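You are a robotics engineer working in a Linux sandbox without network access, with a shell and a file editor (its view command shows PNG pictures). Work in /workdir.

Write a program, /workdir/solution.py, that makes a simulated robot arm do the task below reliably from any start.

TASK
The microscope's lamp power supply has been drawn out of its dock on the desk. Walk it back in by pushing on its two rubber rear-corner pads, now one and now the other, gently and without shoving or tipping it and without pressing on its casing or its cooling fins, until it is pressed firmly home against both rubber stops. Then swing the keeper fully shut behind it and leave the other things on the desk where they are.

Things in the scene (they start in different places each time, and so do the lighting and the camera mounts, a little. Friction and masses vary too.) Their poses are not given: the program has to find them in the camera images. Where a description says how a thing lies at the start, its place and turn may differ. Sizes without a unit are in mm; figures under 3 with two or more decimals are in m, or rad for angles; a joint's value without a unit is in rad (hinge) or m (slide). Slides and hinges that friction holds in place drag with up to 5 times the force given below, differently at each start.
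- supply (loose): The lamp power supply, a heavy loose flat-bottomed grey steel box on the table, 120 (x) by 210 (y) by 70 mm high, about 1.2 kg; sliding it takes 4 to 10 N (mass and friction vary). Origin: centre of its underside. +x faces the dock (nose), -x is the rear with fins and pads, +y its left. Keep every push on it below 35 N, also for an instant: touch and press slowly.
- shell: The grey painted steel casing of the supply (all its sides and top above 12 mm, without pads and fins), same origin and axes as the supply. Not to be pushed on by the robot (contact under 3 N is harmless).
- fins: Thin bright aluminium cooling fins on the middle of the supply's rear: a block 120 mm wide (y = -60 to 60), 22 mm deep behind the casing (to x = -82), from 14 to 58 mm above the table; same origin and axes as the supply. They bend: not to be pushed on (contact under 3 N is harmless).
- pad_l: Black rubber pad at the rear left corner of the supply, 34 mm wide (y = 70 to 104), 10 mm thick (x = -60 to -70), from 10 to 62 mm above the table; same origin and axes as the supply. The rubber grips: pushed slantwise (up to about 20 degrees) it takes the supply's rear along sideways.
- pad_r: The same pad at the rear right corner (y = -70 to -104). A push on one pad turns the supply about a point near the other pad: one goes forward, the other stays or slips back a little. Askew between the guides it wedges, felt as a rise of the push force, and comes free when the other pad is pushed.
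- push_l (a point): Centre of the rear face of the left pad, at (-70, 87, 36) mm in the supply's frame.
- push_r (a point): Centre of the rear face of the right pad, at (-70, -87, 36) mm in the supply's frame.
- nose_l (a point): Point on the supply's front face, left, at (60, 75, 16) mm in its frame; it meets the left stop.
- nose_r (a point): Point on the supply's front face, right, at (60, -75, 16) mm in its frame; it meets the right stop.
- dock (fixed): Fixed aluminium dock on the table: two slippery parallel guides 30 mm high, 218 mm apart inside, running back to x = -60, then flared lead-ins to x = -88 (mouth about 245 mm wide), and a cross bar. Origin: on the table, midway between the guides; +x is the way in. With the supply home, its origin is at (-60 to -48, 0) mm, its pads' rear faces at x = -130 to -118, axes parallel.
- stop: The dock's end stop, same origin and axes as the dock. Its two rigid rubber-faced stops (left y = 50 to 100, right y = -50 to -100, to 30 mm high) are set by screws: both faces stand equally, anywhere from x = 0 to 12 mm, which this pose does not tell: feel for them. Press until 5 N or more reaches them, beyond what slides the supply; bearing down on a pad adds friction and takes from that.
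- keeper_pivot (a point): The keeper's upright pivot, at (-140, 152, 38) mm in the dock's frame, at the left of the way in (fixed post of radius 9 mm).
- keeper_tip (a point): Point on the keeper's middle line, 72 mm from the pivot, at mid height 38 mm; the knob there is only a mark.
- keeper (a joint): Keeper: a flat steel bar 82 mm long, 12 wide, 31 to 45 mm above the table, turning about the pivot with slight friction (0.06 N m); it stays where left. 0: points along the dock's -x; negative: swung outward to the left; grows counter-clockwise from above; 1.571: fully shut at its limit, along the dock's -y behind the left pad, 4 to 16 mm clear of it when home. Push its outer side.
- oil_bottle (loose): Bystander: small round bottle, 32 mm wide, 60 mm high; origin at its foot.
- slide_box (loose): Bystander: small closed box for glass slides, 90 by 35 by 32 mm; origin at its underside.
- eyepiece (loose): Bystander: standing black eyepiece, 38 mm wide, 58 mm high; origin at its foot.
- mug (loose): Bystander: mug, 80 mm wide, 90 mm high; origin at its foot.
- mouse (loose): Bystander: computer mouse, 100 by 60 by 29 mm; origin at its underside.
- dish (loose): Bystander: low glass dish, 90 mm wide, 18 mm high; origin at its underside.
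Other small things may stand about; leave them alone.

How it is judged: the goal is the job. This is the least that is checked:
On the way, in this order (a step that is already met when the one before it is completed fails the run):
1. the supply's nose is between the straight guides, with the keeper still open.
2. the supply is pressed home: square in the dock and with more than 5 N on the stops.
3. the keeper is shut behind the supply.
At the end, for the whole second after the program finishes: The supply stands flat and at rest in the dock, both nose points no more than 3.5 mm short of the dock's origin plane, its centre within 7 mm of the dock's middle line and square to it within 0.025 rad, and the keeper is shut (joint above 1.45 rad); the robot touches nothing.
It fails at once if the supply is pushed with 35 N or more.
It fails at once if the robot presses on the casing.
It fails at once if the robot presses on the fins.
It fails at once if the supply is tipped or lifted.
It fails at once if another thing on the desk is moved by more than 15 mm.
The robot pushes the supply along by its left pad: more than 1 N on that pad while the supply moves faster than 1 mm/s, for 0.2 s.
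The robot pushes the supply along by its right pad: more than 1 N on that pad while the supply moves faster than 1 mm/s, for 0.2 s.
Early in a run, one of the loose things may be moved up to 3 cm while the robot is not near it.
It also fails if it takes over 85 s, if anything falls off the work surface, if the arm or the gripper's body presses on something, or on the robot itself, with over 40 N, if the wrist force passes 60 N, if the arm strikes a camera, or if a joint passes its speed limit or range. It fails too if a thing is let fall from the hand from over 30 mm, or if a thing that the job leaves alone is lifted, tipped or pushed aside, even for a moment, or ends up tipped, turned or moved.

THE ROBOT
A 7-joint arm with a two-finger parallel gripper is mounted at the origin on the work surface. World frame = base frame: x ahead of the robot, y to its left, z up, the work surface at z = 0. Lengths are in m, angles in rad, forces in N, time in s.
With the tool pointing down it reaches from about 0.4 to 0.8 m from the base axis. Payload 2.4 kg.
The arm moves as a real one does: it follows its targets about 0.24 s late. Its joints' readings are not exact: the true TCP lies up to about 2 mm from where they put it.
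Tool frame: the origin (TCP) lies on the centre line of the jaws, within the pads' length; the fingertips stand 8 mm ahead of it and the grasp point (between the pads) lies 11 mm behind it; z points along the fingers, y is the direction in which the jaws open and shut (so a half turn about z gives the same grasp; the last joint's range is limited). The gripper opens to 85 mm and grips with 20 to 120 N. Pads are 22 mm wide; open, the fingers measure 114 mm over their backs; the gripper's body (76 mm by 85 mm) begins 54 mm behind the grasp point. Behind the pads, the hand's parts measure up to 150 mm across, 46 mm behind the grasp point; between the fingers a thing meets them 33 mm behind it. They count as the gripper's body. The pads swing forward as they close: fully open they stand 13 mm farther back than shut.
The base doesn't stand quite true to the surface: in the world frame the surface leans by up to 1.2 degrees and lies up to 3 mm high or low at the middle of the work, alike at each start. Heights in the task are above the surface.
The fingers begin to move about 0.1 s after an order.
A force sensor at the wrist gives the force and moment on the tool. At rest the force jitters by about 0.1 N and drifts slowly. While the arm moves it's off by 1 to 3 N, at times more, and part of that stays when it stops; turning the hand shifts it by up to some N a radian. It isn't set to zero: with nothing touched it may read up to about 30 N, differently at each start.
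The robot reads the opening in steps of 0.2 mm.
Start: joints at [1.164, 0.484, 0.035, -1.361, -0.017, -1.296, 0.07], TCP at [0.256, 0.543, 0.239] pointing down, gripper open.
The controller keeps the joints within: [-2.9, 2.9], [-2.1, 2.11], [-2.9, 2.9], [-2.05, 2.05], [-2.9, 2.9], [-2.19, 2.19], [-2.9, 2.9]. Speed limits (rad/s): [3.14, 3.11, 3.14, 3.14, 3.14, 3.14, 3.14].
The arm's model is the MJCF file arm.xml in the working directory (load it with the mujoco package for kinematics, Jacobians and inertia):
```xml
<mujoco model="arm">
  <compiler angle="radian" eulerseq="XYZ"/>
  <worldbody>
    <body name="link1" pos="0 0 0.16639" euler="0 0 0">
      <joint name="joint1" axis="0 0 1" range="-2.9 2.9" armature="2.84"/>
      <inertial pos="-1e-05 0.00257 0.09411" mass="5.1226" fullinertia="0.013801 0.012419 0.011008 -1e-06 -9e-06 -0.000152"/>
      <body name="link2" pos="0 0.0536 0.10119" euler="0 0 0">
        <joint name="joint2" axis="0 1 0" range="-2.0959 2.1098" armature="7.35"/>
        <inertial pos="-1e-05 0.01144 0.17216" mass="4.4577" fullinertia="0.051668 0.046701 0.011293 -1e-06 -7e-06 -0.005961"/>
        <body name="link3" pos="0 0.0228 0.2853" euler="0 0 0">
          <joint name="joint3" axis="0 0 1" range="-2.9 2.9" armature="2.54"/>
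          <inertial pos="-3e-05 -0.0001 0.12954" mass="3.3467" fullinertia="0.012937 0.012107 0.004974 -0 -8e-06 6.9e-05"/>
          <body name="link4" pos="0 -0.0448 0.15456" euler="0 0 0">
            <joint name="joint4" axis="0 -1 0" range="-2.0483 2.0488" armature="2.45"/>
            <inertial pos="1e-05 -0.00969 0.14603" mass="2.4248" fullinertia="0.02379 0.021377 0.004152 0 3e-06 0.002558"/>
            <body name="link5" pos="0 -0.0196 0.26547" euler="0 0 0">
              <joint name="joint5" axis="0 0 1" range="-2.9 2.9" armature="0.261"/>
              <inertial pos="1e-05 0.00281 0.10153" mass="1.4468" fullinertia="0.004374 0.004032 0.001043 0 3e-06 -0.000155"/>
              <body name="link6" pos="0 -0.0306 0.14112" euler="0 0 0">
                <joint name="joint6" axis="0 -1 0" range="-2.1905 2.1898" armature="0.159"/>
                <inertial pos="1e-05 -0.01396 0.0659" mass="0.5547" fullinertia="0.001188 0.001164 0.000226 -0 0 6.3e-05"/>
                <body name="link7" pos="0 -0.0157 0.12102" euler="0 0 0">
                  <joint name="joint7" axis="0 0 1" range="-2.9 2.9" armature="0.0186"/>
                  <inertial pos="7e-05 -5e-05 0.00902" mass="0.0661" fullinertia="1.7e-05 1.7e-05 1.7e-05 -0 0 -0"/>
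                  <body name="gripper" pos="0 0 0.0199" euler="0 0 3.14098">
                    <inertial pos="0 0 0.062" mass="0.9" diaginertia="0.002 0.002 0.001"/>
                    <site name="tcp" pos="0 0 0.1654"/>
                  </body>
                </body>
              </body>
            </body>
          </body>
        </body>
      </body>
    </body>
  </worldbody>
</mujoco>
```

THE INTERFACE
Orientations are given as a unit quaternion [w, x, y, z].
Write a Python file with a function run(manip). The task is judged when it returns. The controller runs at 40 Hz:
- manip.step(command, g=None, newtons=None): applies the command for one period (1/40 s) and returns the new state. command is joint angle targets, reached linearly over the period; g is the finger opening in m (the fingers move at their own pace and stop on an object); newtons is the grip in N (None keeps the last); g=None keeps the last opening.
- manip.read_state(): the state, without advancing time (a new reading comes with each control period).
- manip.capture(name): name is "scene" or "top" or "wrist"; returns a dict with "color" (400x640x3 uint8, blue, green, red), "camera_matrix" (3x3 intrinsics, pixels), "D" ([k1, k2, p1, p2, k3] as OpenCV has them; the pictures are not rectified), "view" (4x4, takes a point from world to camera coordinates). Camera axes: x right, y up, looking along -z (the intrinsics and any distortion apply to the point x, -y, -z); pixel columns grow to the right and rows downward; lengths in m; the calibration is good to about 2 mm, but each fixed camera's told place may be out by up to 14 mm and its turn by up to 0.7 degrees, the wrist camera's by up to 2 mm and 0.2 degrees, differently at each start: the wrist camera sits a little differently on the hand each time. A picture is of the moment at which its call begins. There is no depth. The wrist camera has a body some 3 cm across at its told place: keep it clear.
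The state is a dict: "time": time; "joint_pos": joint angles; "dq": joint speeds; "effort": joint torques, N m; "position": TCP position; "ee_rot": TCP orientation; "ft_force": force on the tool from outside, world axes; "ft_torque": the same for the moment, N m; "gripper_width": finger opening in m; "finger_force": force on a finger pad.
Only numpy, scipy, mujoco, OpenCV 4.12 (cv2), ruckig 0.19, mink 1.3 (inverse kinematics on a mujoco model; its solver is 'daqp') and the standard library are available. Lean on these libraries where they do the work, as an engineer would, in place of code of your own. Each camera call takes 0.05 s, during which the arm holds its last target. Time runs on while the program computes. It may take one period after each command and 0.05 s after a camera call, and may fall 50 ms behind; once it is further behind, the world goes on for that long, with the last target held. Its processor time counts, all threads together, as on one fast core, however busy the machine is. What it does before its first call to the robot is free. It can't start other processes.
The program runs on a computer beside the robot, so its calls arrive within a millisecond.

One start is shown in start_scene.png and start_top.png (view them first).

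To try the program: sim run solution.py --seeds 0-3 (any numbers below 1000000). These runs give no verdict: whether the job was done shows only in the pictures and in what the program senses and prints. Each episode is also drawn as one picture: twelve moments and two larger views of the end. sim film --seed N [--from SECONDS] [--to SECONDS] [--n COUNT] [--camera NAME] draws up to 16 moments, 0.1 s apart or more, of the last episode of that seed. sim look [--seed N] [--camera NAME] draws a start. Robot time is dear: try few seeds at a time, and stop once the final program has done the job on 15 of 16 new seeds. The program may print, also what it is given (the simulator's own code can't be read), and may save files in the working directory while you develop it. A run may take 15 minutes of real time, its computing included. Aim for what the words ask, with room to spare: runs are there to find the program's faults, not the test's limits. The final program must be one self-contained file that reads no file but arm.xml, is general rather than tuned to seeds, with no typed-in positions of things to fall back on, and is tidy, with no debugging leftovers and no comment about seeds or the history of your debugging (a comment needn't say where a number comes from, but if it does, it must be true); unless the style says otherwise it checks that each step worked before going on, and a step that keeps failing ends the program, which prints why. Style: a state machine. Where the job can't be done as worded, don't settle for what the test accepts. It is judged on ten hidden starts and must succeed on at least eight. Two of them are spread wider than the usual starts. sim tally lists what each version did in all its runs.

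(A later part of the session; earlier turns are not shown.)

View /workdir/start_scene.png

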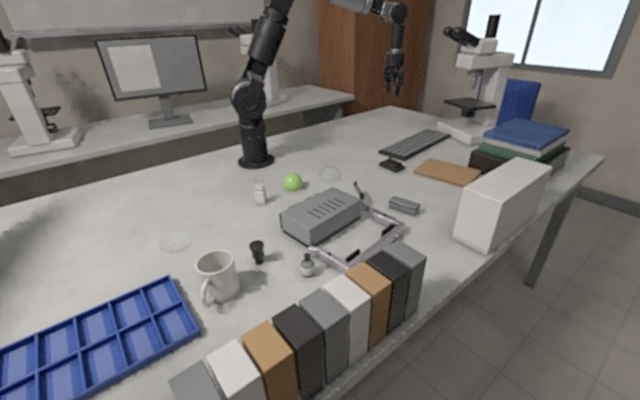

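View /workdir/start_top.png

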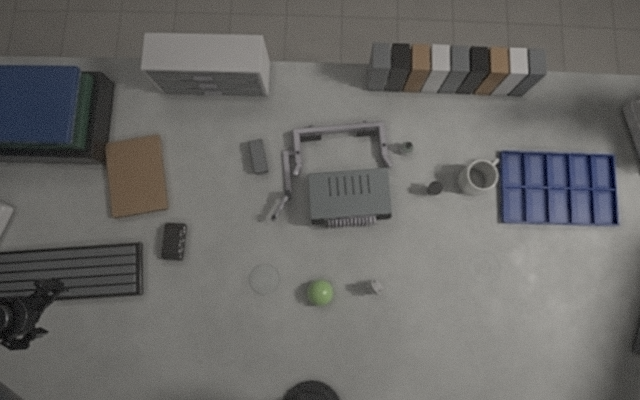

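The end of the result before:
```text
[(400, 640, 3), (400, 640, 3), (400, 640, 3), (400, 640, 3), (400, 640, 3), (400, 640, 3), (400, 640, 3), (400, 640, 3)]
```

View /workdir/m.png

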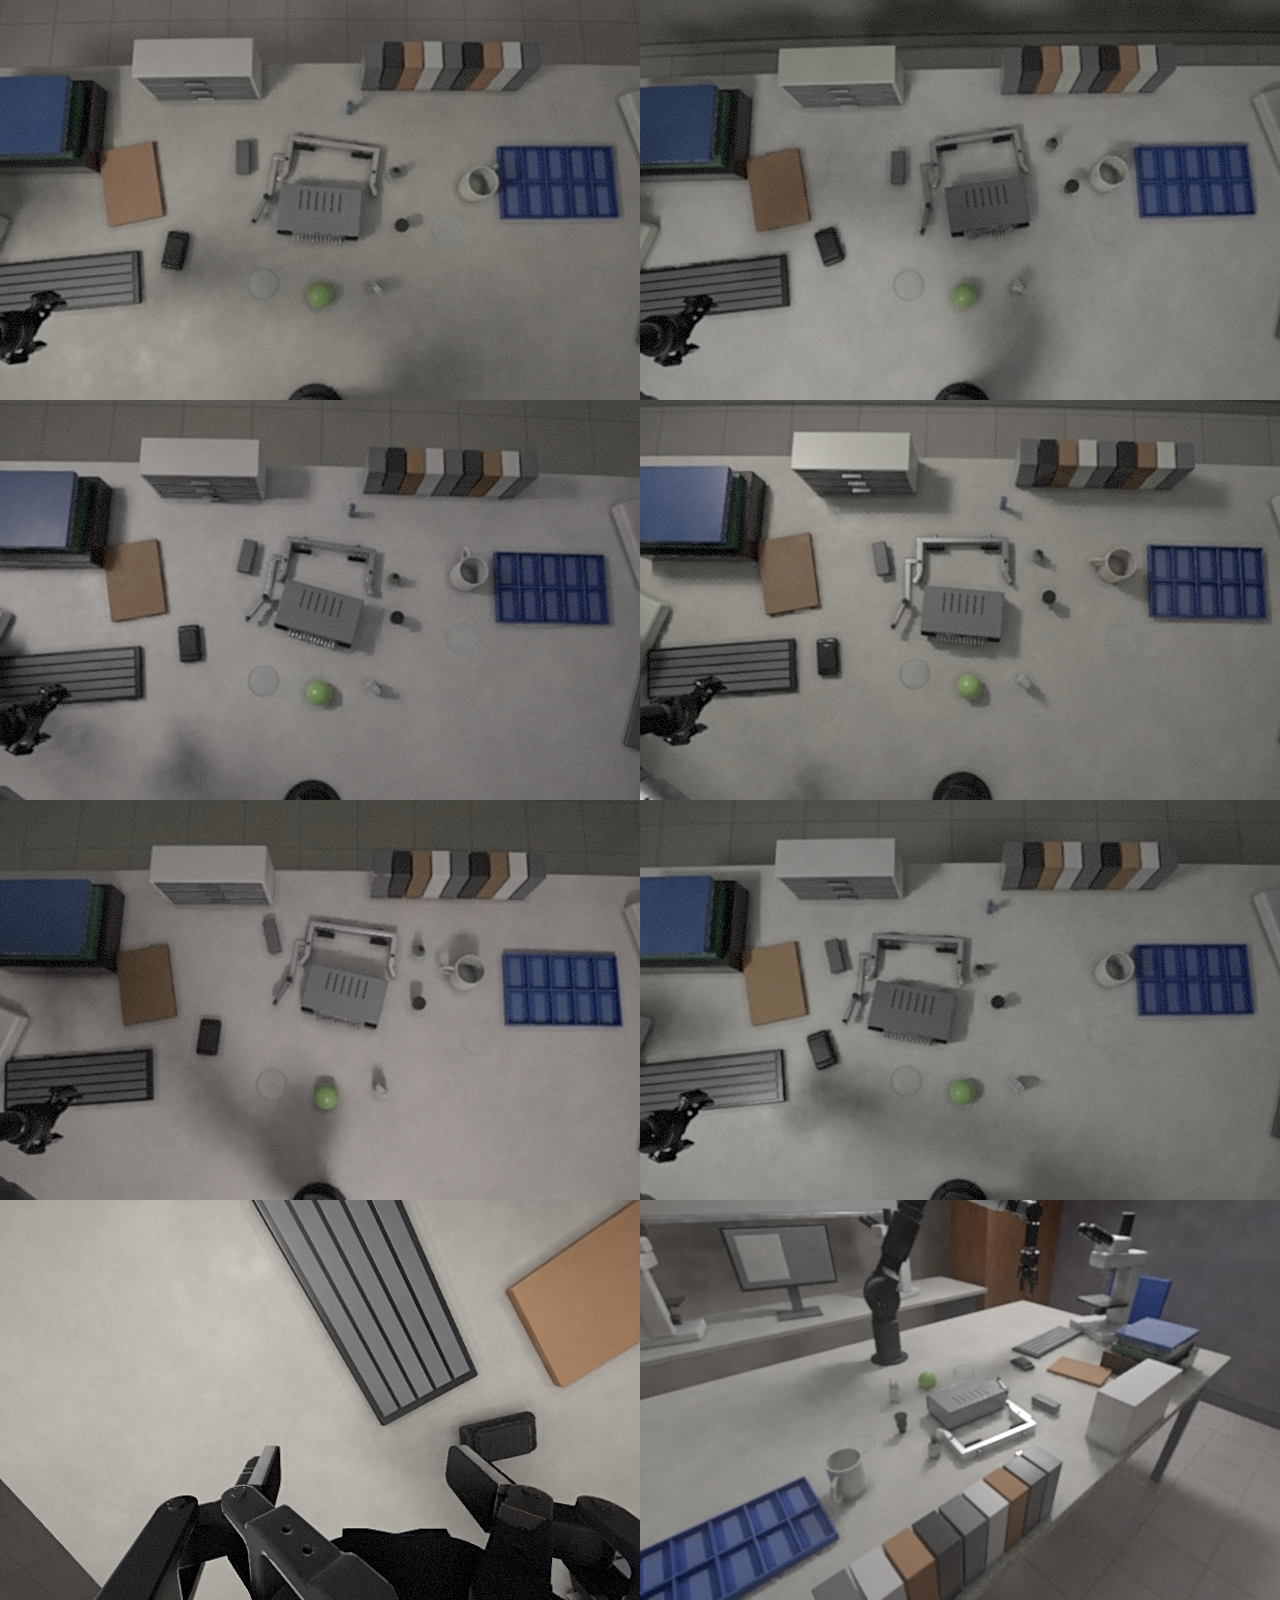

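```bash
cd /workdir; mkdir -p dev data; cat > dev/p0.py <<'E'
import numpy as np, mujoco
from scipy.spatial.transform import Rotation as R
np.set_printoptions(precision=4,suppress=True,linewidth=150)
def run(manip):
    s=manip.read_state(); print(s)
    q=s['ee_rot']; T=np.eye(4); T[:3,:3]=R.from_quat(q,scalar_first=True).as_matrix(); T[:3,3]=s['position']
    print(T)
    for n in ['scene','top','wrist']:
        c=manip.capture(n); print(n,c.keys(),c['camera_matrix'],c['D'],np.linalg.inv(c['view']),sep='\n')
    print(np.linalg.inv(T)@np.linalg.inv(c['view']))
    m=mujoco.MjModel.from_xml_path('arm.xml'); d=mujoco.MjData(m); d.qpos[:]=s['joint_pos']; mujoco.mj_forward(m,d); print(d.site_xpos,d.site_xmat.reshape(3,3))
E
sim run dev/p0.py --seeds 0
```

```text
seed 0: ran (1.45 s)
  peaks (forces smoothed over 0.04 s; joint_speed as a share of its limit): {'wrist_N': 0.04, 'joint_speed': 0.0}
  printed:
    {'time': 0.0, 'joint_pos': array([ 1.1637,  0.4845,  0.0354, -1.3619, -0.017 , -1.2965,  0.0701]), 'dq': array([-0.0021, -0.0008, -0.0017, -0.0005,  0.0018,  0.0048,  0.0001]), 'effort': array([ -0.1805, -39.6604,  -1.6748,  14.1654,  -0.6286,  -0.0295,   0.034 ]), 'position': array([0.2558, 0.5423, 0.2389]), 'ee_rot': array([ 0.0002,  0.8446,  0.5355, -0.0004]), 'ft_force': array([ 3.0319,  5.5952, -9.3571]), 'ft_torque': array([ 0.1301, -0.1728, -0.0623]), 'finger_force': 0.0, 'gripper_width': 0.08549999999999999}
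    [[ 0.4265  0.9045 -0.0005  0.2558]
     [ 0.9045 -0.4265 -0.0009  0.5423]
     [-0.001  -0.     -1.      0.2389]
     [ 0.      0.      0.      1.    ]]
    scene
    dict_keys(['color', 'camera_matrix', 'D', 'view'])
    [[315.2364   0.     324.8763]
     [  0.     315.2364 203.4541]
     [  0.       0.       1.    ]]
    [-0.0134  0.      0.      0.      0.    ]
    [[ 0.6532 -0.4049  0.6399  1.149 ]
     [ 0.7571  0.3318 -0.5628 -0.5753]
     [ 0.0155  0.852   0.5232  0.5654]
     [ 0.      0.      0.      1.    ]]
    top
    dict_keys(['color', 'camera_matrix', 'D', 'view'])
    [[442.5563   0.     331.8598]
     [  0.     442.5563 202.4531]
     [  0.       0.       1.    ]]
    [-0.0427  0.      0.      0.      0.    ]
    [[-0.013   0.9895 -0.144   0.3829]
     [-0.9998 -0.0149 -0.012  -0.0593]
     [-0.014   0.1438  0.9895  1.1879]
     [ 0.      0.      0.      1.    ]]
    wrist
    dict_keys(['color', 'camera_matrix', 'D', 'view'])
    [[276.5179   0.     322.1386]
     [  0.     276.5179 199.1406]
     [  0.       0.       1.    ]]
    [0.0161 0.     0.     0.     0.    ]
    [[ 0.904   0.4117  0.115   0.2663]
     [-0.4275  0.8703  0.2447  0.6138]
     [ 0.0007 -0.2704  0.9628  0.3721]
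     [ 0.      0.      0.      1.    ]]
    [[-0.001   0.963   0.2694  0.069 ]
     [ 1.      0.0012 -0.0004 -0.021 ]
     [-0.0007  0.2694 -0.963  -0.1333]
     [ 0.      0.      0.      1.    ]]
    [[0.2558 0.5423 0.2389]] [[ 0.4265  0.9045 -0.0005]
     [ 0.9045 -0.4265 -0.0009]
     [-0.001  -0.     -1.    ]]
1 run
```

```bash
cd /workdir; cat > dev/lib.py <<'E'
import numpy as np, mujoco, mink, cv2, pickle, time
from scipy.spatial.transform import Rotation as Rot
np.set_printoptions(precision=4,suppress=True,linewidth=150)
def tool_rot(yaw,tilt=0.):
    return Rot.from_euler('ZY',[yaw,-tilt]).as_matrix()@np.diag([1.,-1,-1])
class Kin:
    def __init__(s,q):
        s.m=mujoco.MjModel.from_xml_path('arm.xml'); s.c=mink.Configuration(s.m); s.c.update(np.array(q))
        s.t=mink.FrameTask('tcp','site',1.0,0.1,lm_damping=1e-3); s.p=mink.PostureTask(s.m,np.array([0,0,3e-3,0,0,0,0])); s.p.set_target(np.zeros(7))
        s.l=[mink.ConfigurationLimit(s.m,min_distance_from_limits=0.03)]
    def ik(s,p,R,n=2):
        s.t.set_target(mink.SE3.from_rotation_and_translation(mink.SO3.from_matrix(R),np.array(p)))
        for i in range(n):
            s.c.integrate_inplace(mink.solve_ik(s.c,[s.t,s.p],1.0,'daqp',1e-6,limits=s.l),1.0)
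        return s.c.q.copy()
E
cat > dev/t1.py <<'E'
import sys; sys.path.insert(0,'dev')
from lib import *
for x,y,z,t in [(.45,.087,.036,0),(.45,.087,.036,.1),(.43,.05,.036,0),(.42,.0,.036,0),(.42,.0,.1,0),(.40,.0,.12,0),(.5,0,.036,.1),(.5,0,.25,.2),(.45,0,.2,.2)]:
    k=Kin([0,0.484, 0.035, -1.361, -0.017, -1.296, 0.07]); t0=time.time(); q=k.ik([x,y,z],tool_rot(0,t),100); 
    print(x,y,z,t,q,k.t.compute_error(k.c),(time.time()-t0)*10)
E
python dev/t1.py
cat dev/lib.py > dev/p1.py; cat >> dev/p1.py <<'E'
def run(manip):
    s=manip.read_state(); k=Kin(s['joint_pos']); log=[]; pics=[]
    cur=np.r_[s['position'],1.13,0]
    def snap(n):
        c=manip.capture(n); c['state']=manip.read_state(); c['name']=n; pics.append(c)
    snap('top'); snap('scene')
    def go(t,T,hold=20):
        nonlocal cur
        t=np.array(t,float); n=int(T*40)
        for i in range(n+hold):
            u=min(1,(i+1)/n); u=u**3*(10-15*u+6*u*u); c=cur+(t-cur)*u
            q=k.ik(c[:3],tool_rot(c[3],c[4])); st=manip.step(q,0.0); log.append((c,q,st))
        cur=t
    go([.53,0,.24,0,.15],2.5); snap('wrist')
    go([.56,.06,.16,0,0.15],1.0); snap('wrist')
    go([.56,-.08,.16,0,0.15],1.0); snap('wrist')
    go([.46,0,.13,0,0.0],1.0); snap('wrist')
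    pickle.dump((pics,log),open('data/a_%d.pkl'%int(time.time()*10%1e7),'wb'))
E
sim run dev/p1.py --seeds 0-2; ls data
```

```text
0.45 0.087 0.036 0 [ 0.2659  0.4759 -0.     -1.9861  0.     -0.6796  0.2665] [ 0. -0. -0.  0.  0.  0.] 0.3129291534423828
0.45 0.087 0.036 0.1 [ 0.4581  0.4854 -0.2108 -2.0183  0.1346 -0.5551  0.1652] [-0.      0.      0.     -0.      0.0006  0.    ] 0.30773401260375977
0.43 0.05 0.036 0 [ 0.3173  0.4716 -0.1485 -2.0183  0.1101 -0.6595  0.0983] [-0.      0.      0.     -0.      0.0004  0.    ] 0.3356742858886719
0.42 0.0 0.036 0 [ 0.3172  0.4929 -0.2867 -2.0183  0.2204 -0.6602 -0.1116] [-0.      0.      0.     -0.0002  0.0008  0.    ] 0.34703731536865234
0.42 0.0 0.1 0 [ 0.196   0.3205 -0.1335 -2.0183  0.0582 -0.8068  0.0296] [-0.      0.      0.     -0.0001  0.0004  0.    ] 0.3342747688293457
0.4 0.0 0.12 0 [ 0.3471  0.2884 -0.2984 -2.0183  0.1117 -0.8511 -0.013 ] [-0.      0.      0.     -0.0002  0.001   0.    ] 0.32503843307495117
0.5 0 0.036 0.1 [ 0.0731  0.4962 -0.     -1.9571 -0.0131 -0.5887  0.0843] [0. 0. 0. 0. 0. 0.] 0.30611276626586914
0.5 0 0.25 0.2 [ 0.0782  0.1393  0.     -1.8193 -0.0186 -0.9836  0.0876] [ 0. -0.  0.  0.  0.  0.] 0.296323299407959
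0.45 0 0.2 0.2 [ 0.0959  0.0855 -0.0082 -2.0183 -0.0225 -0.8387  0.1019] [-0. -0.  0. -0.  0.  0.] 0.2876734733581543
seed 0: ran (9.1 s)
  peaks (forces smoothed over 0.04 s; joint_speed as a share of its limit): {'wrist_N': 0.68, 'joint_speed': 0.29}
seed 1: ran (9.1 s)
  peaks (forces smoothed over 0.04 s; joint_speed as a share of its limit): {'wrist_N': 0.68, 'joint_speed': 0.29}
seed 2: ran (9.1 s)
  peaks (forces smoothed over 0.04 s; joint_speed as a share of its limit): {'wrist_N': 0.68, 'joint_speed': 0.29}
seed 0 drawn, picture: /workdir/pics/film_4_0.png
seed 1 drawn, picture: /workdir/pics/film_4_1.png
seed 2 drawn, picture: /workdir/pics/film_4_2.png
3 run
a_2176900.pkl
a_2176906.pkl
a_2176911.pkl
```

```bash
cd /workdir; cat > dev/v1.py <<'E'
import pickle,glob,cv2,numpy as np
np.set_printoptions(precision=4,suppress=True,linewidth=170)
fs=sorted(glob.glob('data/a_*.pkl'))
rows=[]
for f in fs:
    pics,log=pickle.load(open(f,'rb'))
    rows.append(np.hstack([pics[2]['color'],pics[5]['color']]))
    print(pics[2]['camera_matrix'][0],pics[2]['D'])
cv2.imwrite('m.png',np.vstack(rows))
pics,log=pickle.load(open(fs[0],'rb'))
cv2.imwrite('m2.png',np.vstack([cv2.resize(pics[i]['color'],None,fx=2,fy=2,interpolation=cv2.INTER_CUBIC) for i in (3,4)]))
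for c,q,s in log[118:185:2]: print('%.3f'%s['time'],c[:3],s['position'],s['ft_force'],s['gripper_width'])
E
python dev/v1.py
```

View /workdir/m.png

View /workdir/m2.png

```text
[276.5179   0.     322.1386] [0.0161 0.     0.     0.     0.    ]
[276.5179   0.     322.1386] [0.0161 0.     0.     0.     0.    ]
[276.5179   0.     322.1386] [0.0161 0.     0.     0.     0.    ]
3.075 [0.53 0.   0.24] [0.5297 0.0002 0.2401] [-4.2406 -5.618  -2.5922] 0.0
3.175 [0.53 0.   0.24] [ 0.5298 -0.      0.24  ] [-4.0568 -5.5232 -2.6638] 0.0
3.225 [0.5301 0.0002 0.2397] [ 0.5299 -0.0001  0.24  ] [-3.8929 -5.5491 -2.7356] 0.0
3.275 [0.5305 0.001  0.2387] [ 0.5299 -0.0002  0.24  ] [-3.961  -5.521  -2.7677] 0.0
3.325 [0.5312 0.0024 0.2368] [ 0.5299 -0.0002  0.24  ] [-4.2614 -5.4171 -2.6147] 0.0
3.375 [0.5324 0.0047 0.2337] [ 0.5302 -0.0002  0.2398] [-4.4144 -5.4772 -2.6945] 0.0
3.425 [0.5339 0.0079 0.2295] [ 0.5306 -0.0001  0.2393] [-3.8152 -5.4947 -2.3889] 0.0
3.475 [0.5359 0.0119 0.2242] [0.5315 0.0005 0.2384] [-3.8528 -5.7868 -2.3661] 0.0
3.525 [0.5383 0.0165 0.218 ] [0.5327 0.0019 0.2369] [-5.0365 -5.6796 -2.5791] 0.0
3.575 [0.5408 0.0217 0.2111] [0.5342 0.0042 0.2342] [-4.249  -5.9747 -2.7998] 0.0
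3.625 [0.5436 0.0272 0.2037] [0.5355 0.0072 0.2303] [-3.7686 -6.2568 -3.6325] 0.0
3.675 [0.5464 0.0328 0.1963] [0.537  0.0109 0.2253] [-4.7383 -5.8142 -3.4887] 0.0
3.725 [0.5492 0.0383 0.1889] [0.5388 0.0152 0.2195] [-3.1874 -5.191  -3.5934] 0.0
3.775 [0.5517 0.0435 0.182 ] [0.5409 0.0199 0.2132] [-3.7065 -5.2036 -2.7168] 0.0
3.825 [0.5541 0.0481 0.1758] [0.5433 0.0249 0.2065] [-3.7144 -6.0693 -3.3032] 0.0
3.875 [0.5561 0.0521 0.1705] [0.5457 0.0301 0.1996] [-4.6064 -5.3108 -3.9446] 0.0
3.925 [0.5576 0.0553 0.1663] [0.548  0.0352 0.1928] [-5.2624 -5.5736 -4.5139] 0.0
3.975 [0.5588 0.0576 0.1632] [0.5503 0.0401 0.1863] [-5.2202 -5.1157 -4.6596] 0.0
4.025 [0.5595 0.059  0.1613] [0.5523 0.0446 0.1804] [-5.3564 -5.0941 -3.6161] 0.0
4.075 [0.5599 0.0598 0.1603] [0.5541 0.0485 0.1752] [-4.0525 -4.7593 -3.1758] 0.0
4.125 [0.56 0.06 0.16] [0.5556 0.0517 0.1708] [-4.0473 -5.8723 -2.8805] 0.0
4.175 [0.56 0.06 0.16] [0.5567 0.0543 0.1674] [-3.7504 -5.4955 -2.7967] 0.0
4.225 [0.56 0.06 0.16] [0.5576 0.0561 0.1649] [-3.6622 -5.8614 -3.5957] 0.0
4.275 [0.56 0.06 0.16] [0.5582 0.0574 0.1632] [-3.4889 -5.3774 -2.9259] 0.0
4.325 [0.56 0.06 0.16] [0.5586 0.0583 0.1622] [-4.0522 -5.5138 -2.8396] 0.0
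4.375 [0.56 0.06 0.16] [0.559  0.0588 0.1615] [-4.0012 -5.5314 -2.5657] 0.0
4.425 [0.56 0.06 0.16] [0.5592 0.0592 0.1611] [-4.1927 -6.1113 -2.6569] 0.0
4.475 [0.56 0.06 0.16] [0.5594 0.0594 0.1608] [-4.1582 -5.8766 -2.7987] 0.0
4.525 [0.56 0.06 0.16] [0.5595 0.0596 0.1606] [-3.6787 -5.7159 -2.8912] 0.0
4.575 [0.56 0.06 0.16] [0.5595 0.0596 0.1604] [-3.7099 -5.7986 -2.7339] 0.0
4.625 [0.56 0.06 0.16] [0.5596 0.0597 0.1603] [-3.8997 -5.9075 -2.7519] 0.0
4.725 [0.56 0.06 0.16] [0.5596 0.0599 0.16  ] [-4.0862 -5.7895 -2.713 ] 0.0
4.775 [0.56   0.0595 0.16  ] [0.5596 0.0599 0.1599] [-4.1193 -5.6381 -2.5795] 0.0
4.825 [0.56   0.0578 0.16  ] [0.5596 0.0599 0.1599] [-3.9894 -5.4939 -2.771 ] 0.0
```

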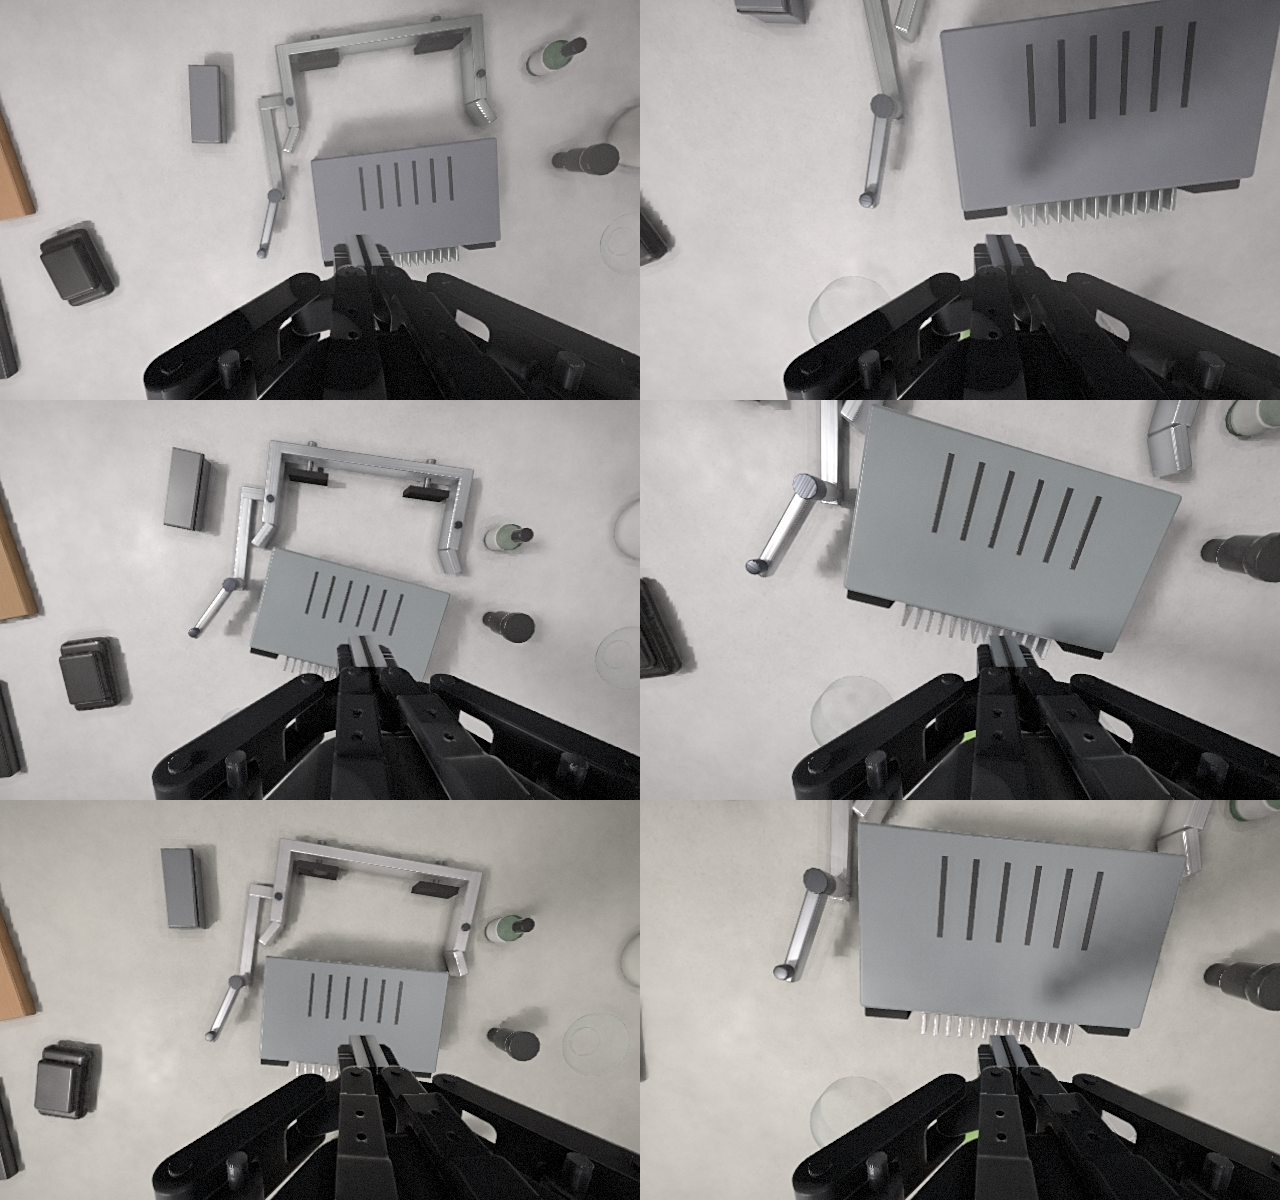

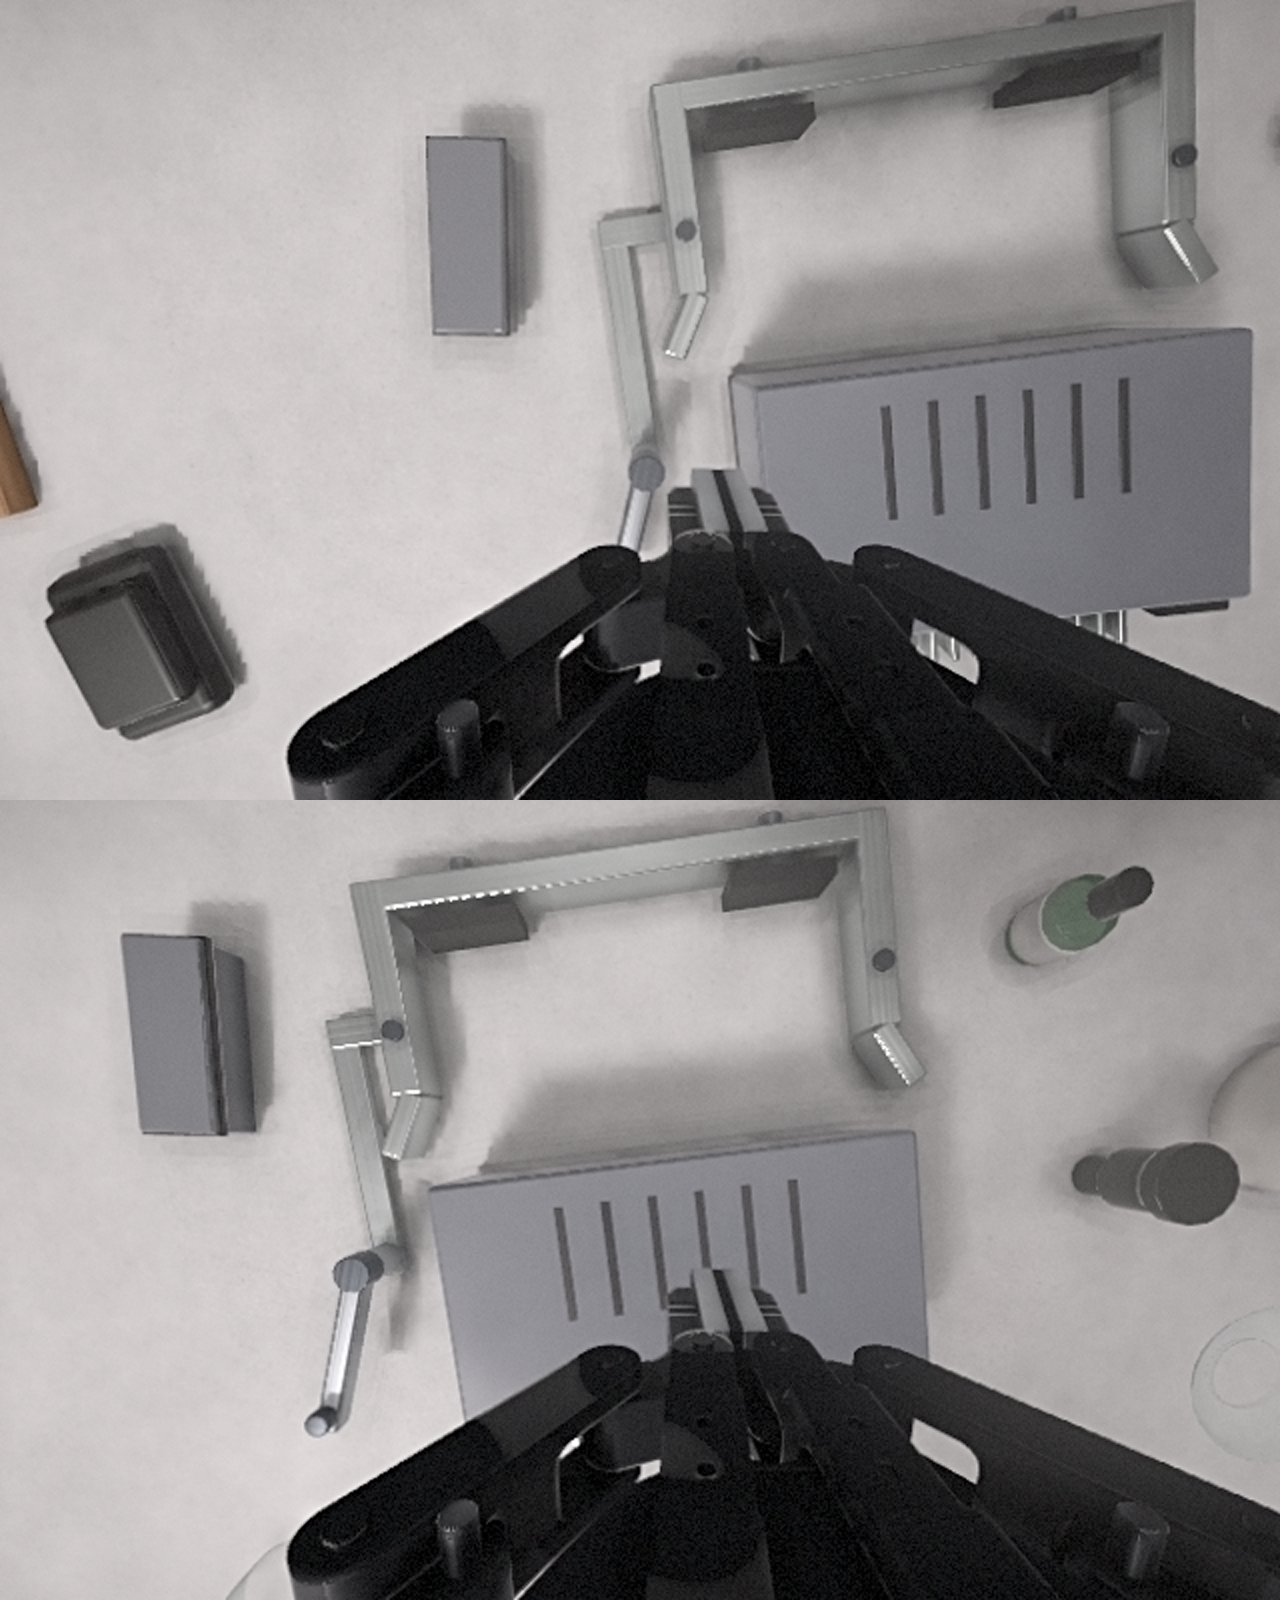

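```bash
cd /workdir; cat > dev/vis.py <<'E'
import pickle,glob,cv2,numpy as np
np.set_printoptions(precision=4,suppress=True,linewidth=170)
def project(c,P):
    P=np.asarray(P,float); Q=P@c['view'][:3,:3].T+c['view'][:3,3]
    x=Q[...,0]/-Q[...,2]; y=Q[...,1]/Q[...,2]; r=x*x+y*y; k=1+c['D'][0]*r; K=c['camera_matrix']
    return np.stack([K[0,0]*x*k+K[0,2],K[1,1]*y*k+K[1,2]],-1)
def ortho(c,z,x0=.72,y0=.22,res=.001,n=(360,420)):
    i,j=np.mgrid[:n[0],:n[1]]; P=np.stack([x0-i*res,y0-j*res,0*i+z],-1); uv=project(c,P).astype(np.float32)
    return cv2.remap(c['color'],uv[...,0],uv[...,1],cv2.INTER_LINEAR)
def ray(c,uv):
    p=cv2.undistortPoints(np.array([[uv]],float),c['camera_matrix'],np.array(c['D']))[0,0]; T=np.linalg.inv(c['view'])
    d=T[:3,:3]@[p[0],-p[1],-1]; return T[:3,3],d/np.linalg.norm(d)
def tri(rs):
    A=sum(np.eye(3)-np.outer(d,d) for o,d in rs); b=sum((np.eye(3)-np.outer(d,d))@o for o,d in rs); p=np.linalg.solve(A,b)
    return p,[np.linalg.norm(np.cross(p-o,d))*1000 for o,d in rs]
E
cat > dev/v2.py <<'E'
import sys; sys.path.insert(0,'dev')
from vis import *
rows=[]
for f in sorted(glob.glob('data/a_*.pkl')):
    pics,log=pickle.load(open(f,'rb'))
    rows.append(np.hstack([ortho(pics[0],.07),ortho(pics[2],.03),ortho(pics[4],.03),ortho(pics[5],.07)]))
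cv2.imwrite('m.png',np.vstack(rows))
E
python dev/v2.py
```

View /workdir/m.png

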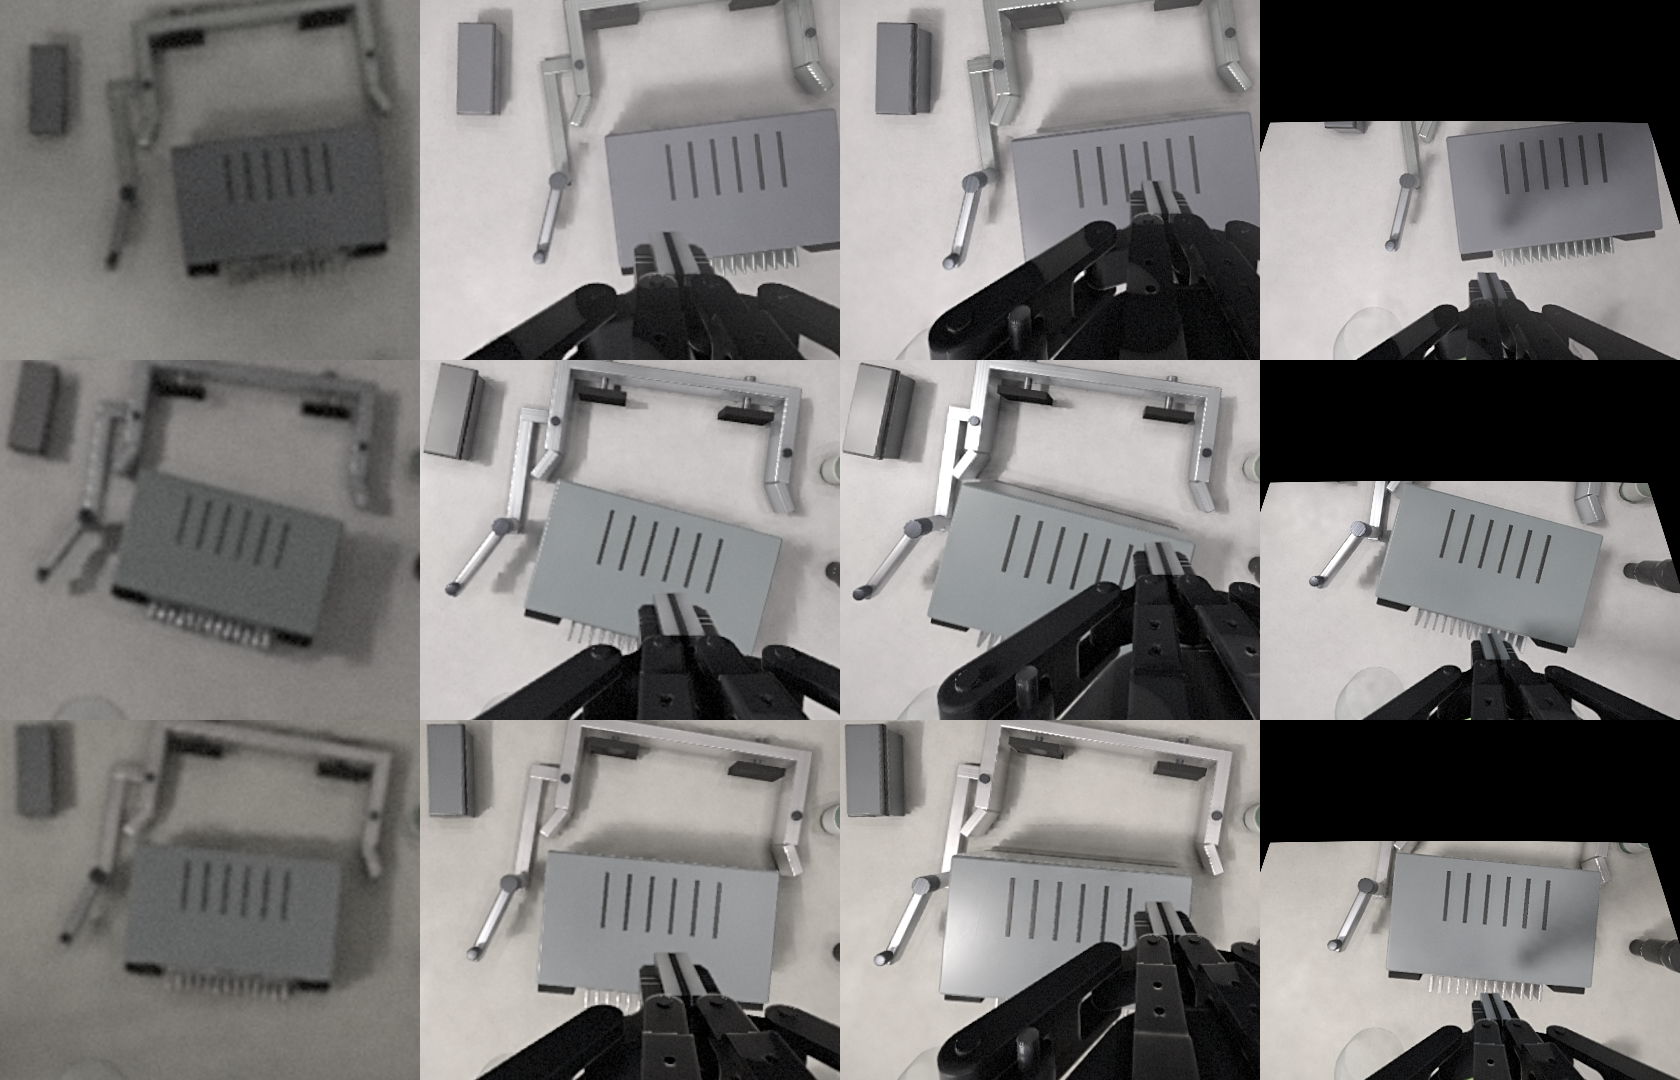

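```bash
cd /workdir; cat > dev/v3.py <<'E'
import sys; sys.path.insert(0,'dev')
from vis import *
from scipy.optimize import minimize
fs=sorted(glob.glob('data/a_*.pkl'))
def circ(c,p,r):
    g=cv2.GaussianBlur(cv2.cvtColor(c['color'],cv2.COLOR_BGR2GRAY).astype(np.float32),(0,0),.6)
    a=np.linspace(0,2*np.pi,32,endpoint=False); u=np.c_[np.cos(a),np.sin(a),0*a]
    from scipy.ndimage import map_coordinates as mc
    def f(v):
        P=np.array([v[0]/1e3,v[1]/1e3,p[2]]); i=project(c,P+u*(r-.0008)); o=project(c,P+u*(r+.0008))
        return np.sum(np.tanh((mc(g,i[:,::-1].T,order=1)-mc(g,o[:,::-1].T,order=1))/40))
    best=min(((f([p[0]*1e3+i,p[1]*1e3+j]),i,j) for i in range(-6,7) for j in range(-6,7)))
    v=minimize(f,[p[0]*1e3+best[1],p[1]*1e3+best[2]],method='Nelder-Mead',options=dict(initial_simplex=np.array([p[0]*1e3+best[1],p[1]*1e3+best[2]])+np.array([[0,0],[.5,0],[0,.5]]))); 
    return project(c,[v.x[0]/1e3,v.x[1]/1e3,p[2]])
def w(u,v,row,z): return np.array([.72-(v-360*row)*.001,.22-(u-420)*.001,z])
G=[[(579,65),(810,33),(562,182),(545,254)],[(555,421),(788,453),(506,527),(459,588)],[(566,778),(796,816),(514,885),(478,951)]]
for row,f in enumerate(fs):
    pics,log=pickle.load(open(f,'rb')); out=[]
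    for (u,v),z,r,vs in zip(G[row],[.031,.031,.05,.053],[.005,.005,.009,.006],[(2,3,4),(2,3,4),(2,3,4,5),(2,4,5)]):
        p=w(u,v,row,z); p,e=tri([ray(pics[i],circ(pics[i],p,r)) for i in vs]); print(p*1000,np.round(e,1)); out.append(p)
    o=(out[0]+out[1])/2; ey=out[0]-out[1]; print('sep',np.linalg.norm(ey)); ey/=np.linalg.norm(ey); ex=np.cross(ey,[0,0,1]); 
    print('pivot',[(out[2]-o)@ex,(out[2]-o)@ey],'knob',np.linalg.norm(out[3]-out[2]),'yaw',np.arctan2(ex[1],ex[0]),o)
    ims=[]
    for k in (2,3,4):
        i,j=np.mgrid[:640,:660]; P=o+(0.09-i*.0005)[...,None]*ex+(.18-j*.0005)[...,None]*ey-[0,0,.001]; uv=project(pics[k],P).astype(np.float32)
        ims.append(cv2.remap(pics[k]['color'],uv[...,0],uv[...,1],cv2.INTER_CUBIC))
    cv2.imwrite(f'm{row}.png',np.hstack(ims))
cv2.imwrite('m.png',np.vstack([cv2.imread(f'm{r}.png') for r in (1,2)]))
E
python dev/v3.py
```

View /workdir/m.png

```text
[655.2958  61.1088  31.5535] [0.3 0.2 0.1]
[ 688.1555 -170.8495   28.0097] [0.3 0.2 0.2]
[540.9841  79.9686  45.538 ] [0.3 0.2 0.1 0.1]
[471.4887  95.0399  55.8461] [0.4 0.1 0.5]
sep 0.234301088327321
pivot [np.float64(-0.110523712189337), np.float64(0.1520649559607435)] knob 0.07185409772160599 yaw 0.14072547830157597 [ 0.6717 -0.0549  0.0298]
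[659.1677  85.2708  30.8413] [0.3 0.3 0.2]
[ 627.5106 -147.0288   28.3298] [0.5 0.4 0.4]
[554.5077 134.0155  46.0337] [0.8 0.7 0.5 0.3]
[497.4354 176.7603  54.8702] [0.5 0.5 0.7]
sep 0.23446024862808074
pivot [np.float64(-0.11027701412888158), np.float64(0.15155710924994006)] knob 0.07185021662991407 yaw -0.13544235168607105 [ 0.6433 -0.0309  0.0296]
[661.3984  74.4572  32.4257] [0.2 0.2 0.1]
[ 624.9378 -157.4529   27.6052] [0.2 0.2 0. ]
[557.8532 125.5943  46.3652] [0.6 0.4 0.1 0.2]
[495.4668 150.8518  63.1198] [1.3 0.7 1.8]
sep 0.2348081822176436
pivot [np.float64(-0.11020765132076012), np.float64(0.1521179369106099)] knob 0.06935936712640213 yaw -0.15594204709215126 [ 0.6432 -0.0415  0.03  ]
```

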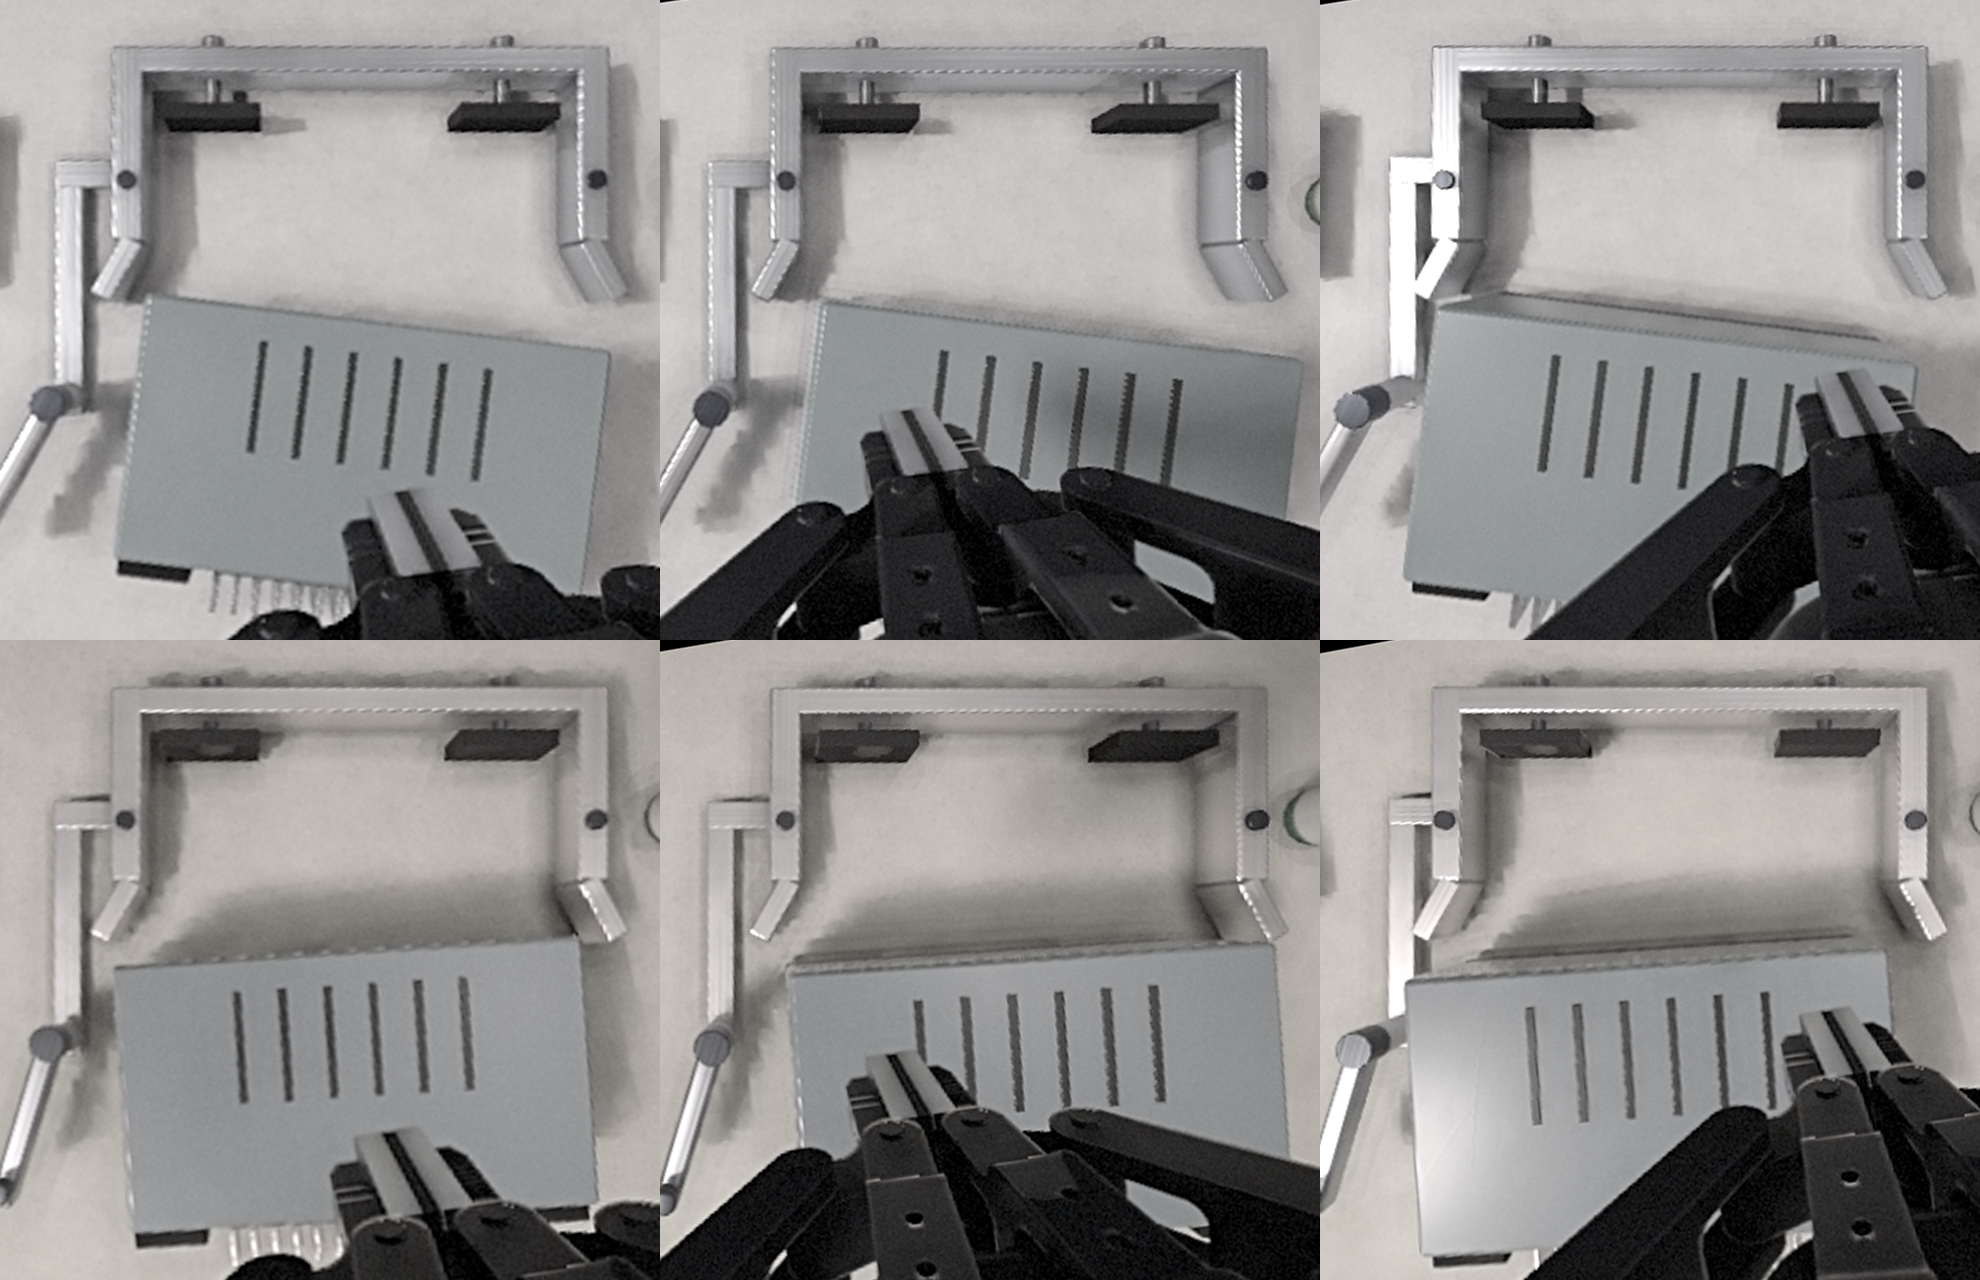

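```bash
cd /workdir; cat > dev/id.py <<'E'
import sys; sys.path.insert(0,'dev')
from vis import *
from scipy.optimize import least_squares
from scipy import signal
pics,log=pickle.load(open(sorted(glob.glob('data/a_*.pkl'))[0],'rb'))
t=np.array([s['time'] for c,q,s in log]); Q=np.array([q for c,q,s in log]); A=np.array([s['joint_pos'] for c,q,s in log])
tt=np.arange(0,t[-1],.005)
for j in (0,1,3,5,6):
    def f(p):
        u=np.interp(tt-p[0],t,Q[:,j])-Q[0,j]
        for tau in p[1:]:
            a=np.exp(-.005/abs(tau)); u=signal.lfilter([1-a],[1,-a],u)
        return np.interp(t,tt,u)+Q[0,j]-A[:,j]
    r=least_squares(f,[.05,.1,.05]); print(j,r.x,np.std(r.fun),np.abs(r.fun).max())
F=np.array([s['ft_force'] for c,q,s in log]); print(F[::10])
E
python dev/id.py
cat > dev/v4.py <<'E'
import sys; sys.path.insert(0,'dev')
from vis import *
from scipy.optimize import least_squares
fs=sorted(glob.glob('data/a_*.pkl'))
pics,log=pickle.load(open(fs[2],'rb'))
c=pics[5]; ims=[]
o=np.array([.529,-.012,.069]); a=-.088; ex=np.array([np.cos(a),np.sin(a),0]); ey=np.array([-np.sin(a),np.cos(a),0.014])
i,j=np.mgrid[:720,:1040]; P=o+(0.08-i*.00025)[...,None]*ex+(.13-j*.00025)[...,None]*ey; uv=project(c,P).astype(np.float32)
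cv2.imwrite('m.png',cv2.remap(c['color'],uv[...,0],uv[...,1],cv2.INTER_CUBIC))
E
python dev/v4.py
```

View /workdir/m.png

```text
0 [0.1077 0.1288 0.0004] 0.0034504555903911473 0.022937377424259386
1 [0.0702 0.0831 0.0831] 0.0016241555551893144 0.006010076314279578
3 [0.058  0.0898 0.0898] 0.0016528078856795192 0.006810724674012114
5 [0.056  0.1328 0.0487] 0.000490266277100812 0.0022243285284140324
6 [0.0379 0.1109 0.0886] 0.0016976969730628216 0.011760871442456931
[[ 0.7903 -5.2839 -2.4123]
 [ 0.5392 -5.3784 -2.7943]
 [ 0.2954 -4.2104 -2.6468]
 [-0.051  -5.1452 -2.4794]
 [-1.2145 -5.5725 -3.0318]
 [ 0.4877 -4.5911 -1.5427]
 [-2.7541 -4.6324 -4.0959]
 [-2.251  -4.9722  0.0764]
 [-3.9844 -4.3146 -2.4951]
 [-3.4919 -5.5716 -1.7436]
 [-3.725  -5.4402 -2.0921]
 [-4.0788 -5.348  -2.7888]
 [-4.0568 -5.5232 -2.6638]
 [-3.8152 -5.4947 -2.3889]
 [-4.7383 -5.8142 -3.4887]
 [-5.2624 -5.5736 -4.5139]
 [-3.7504 -5.4955 -2.7967]
 [-4.1927 -6.1113 -2.6569]
 [-4.0862 -5.7895 -2.713 ]
 [-4.2103 -5.6578 -2.3316]
 [-3.7291 -3.9665 -2.5535]
 [-4.1948 -5.9631 -2.9286]
 [-4.2115 -5.8631 -3.1361]
 [-4.8265 -5.7165 -2.7851]
 [-4.3368 -5.5354 -2.6133]
 [-3.5345 -6.2664 -2.437 ]
 [-4.4697 -5.4756 -3.2837]
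 [-4.1509 -5.6852 -2.2471]
 [-3.5957 -6.4192 -3.0748]
 [-4.0801 -5.7355 -2.4576]]
```

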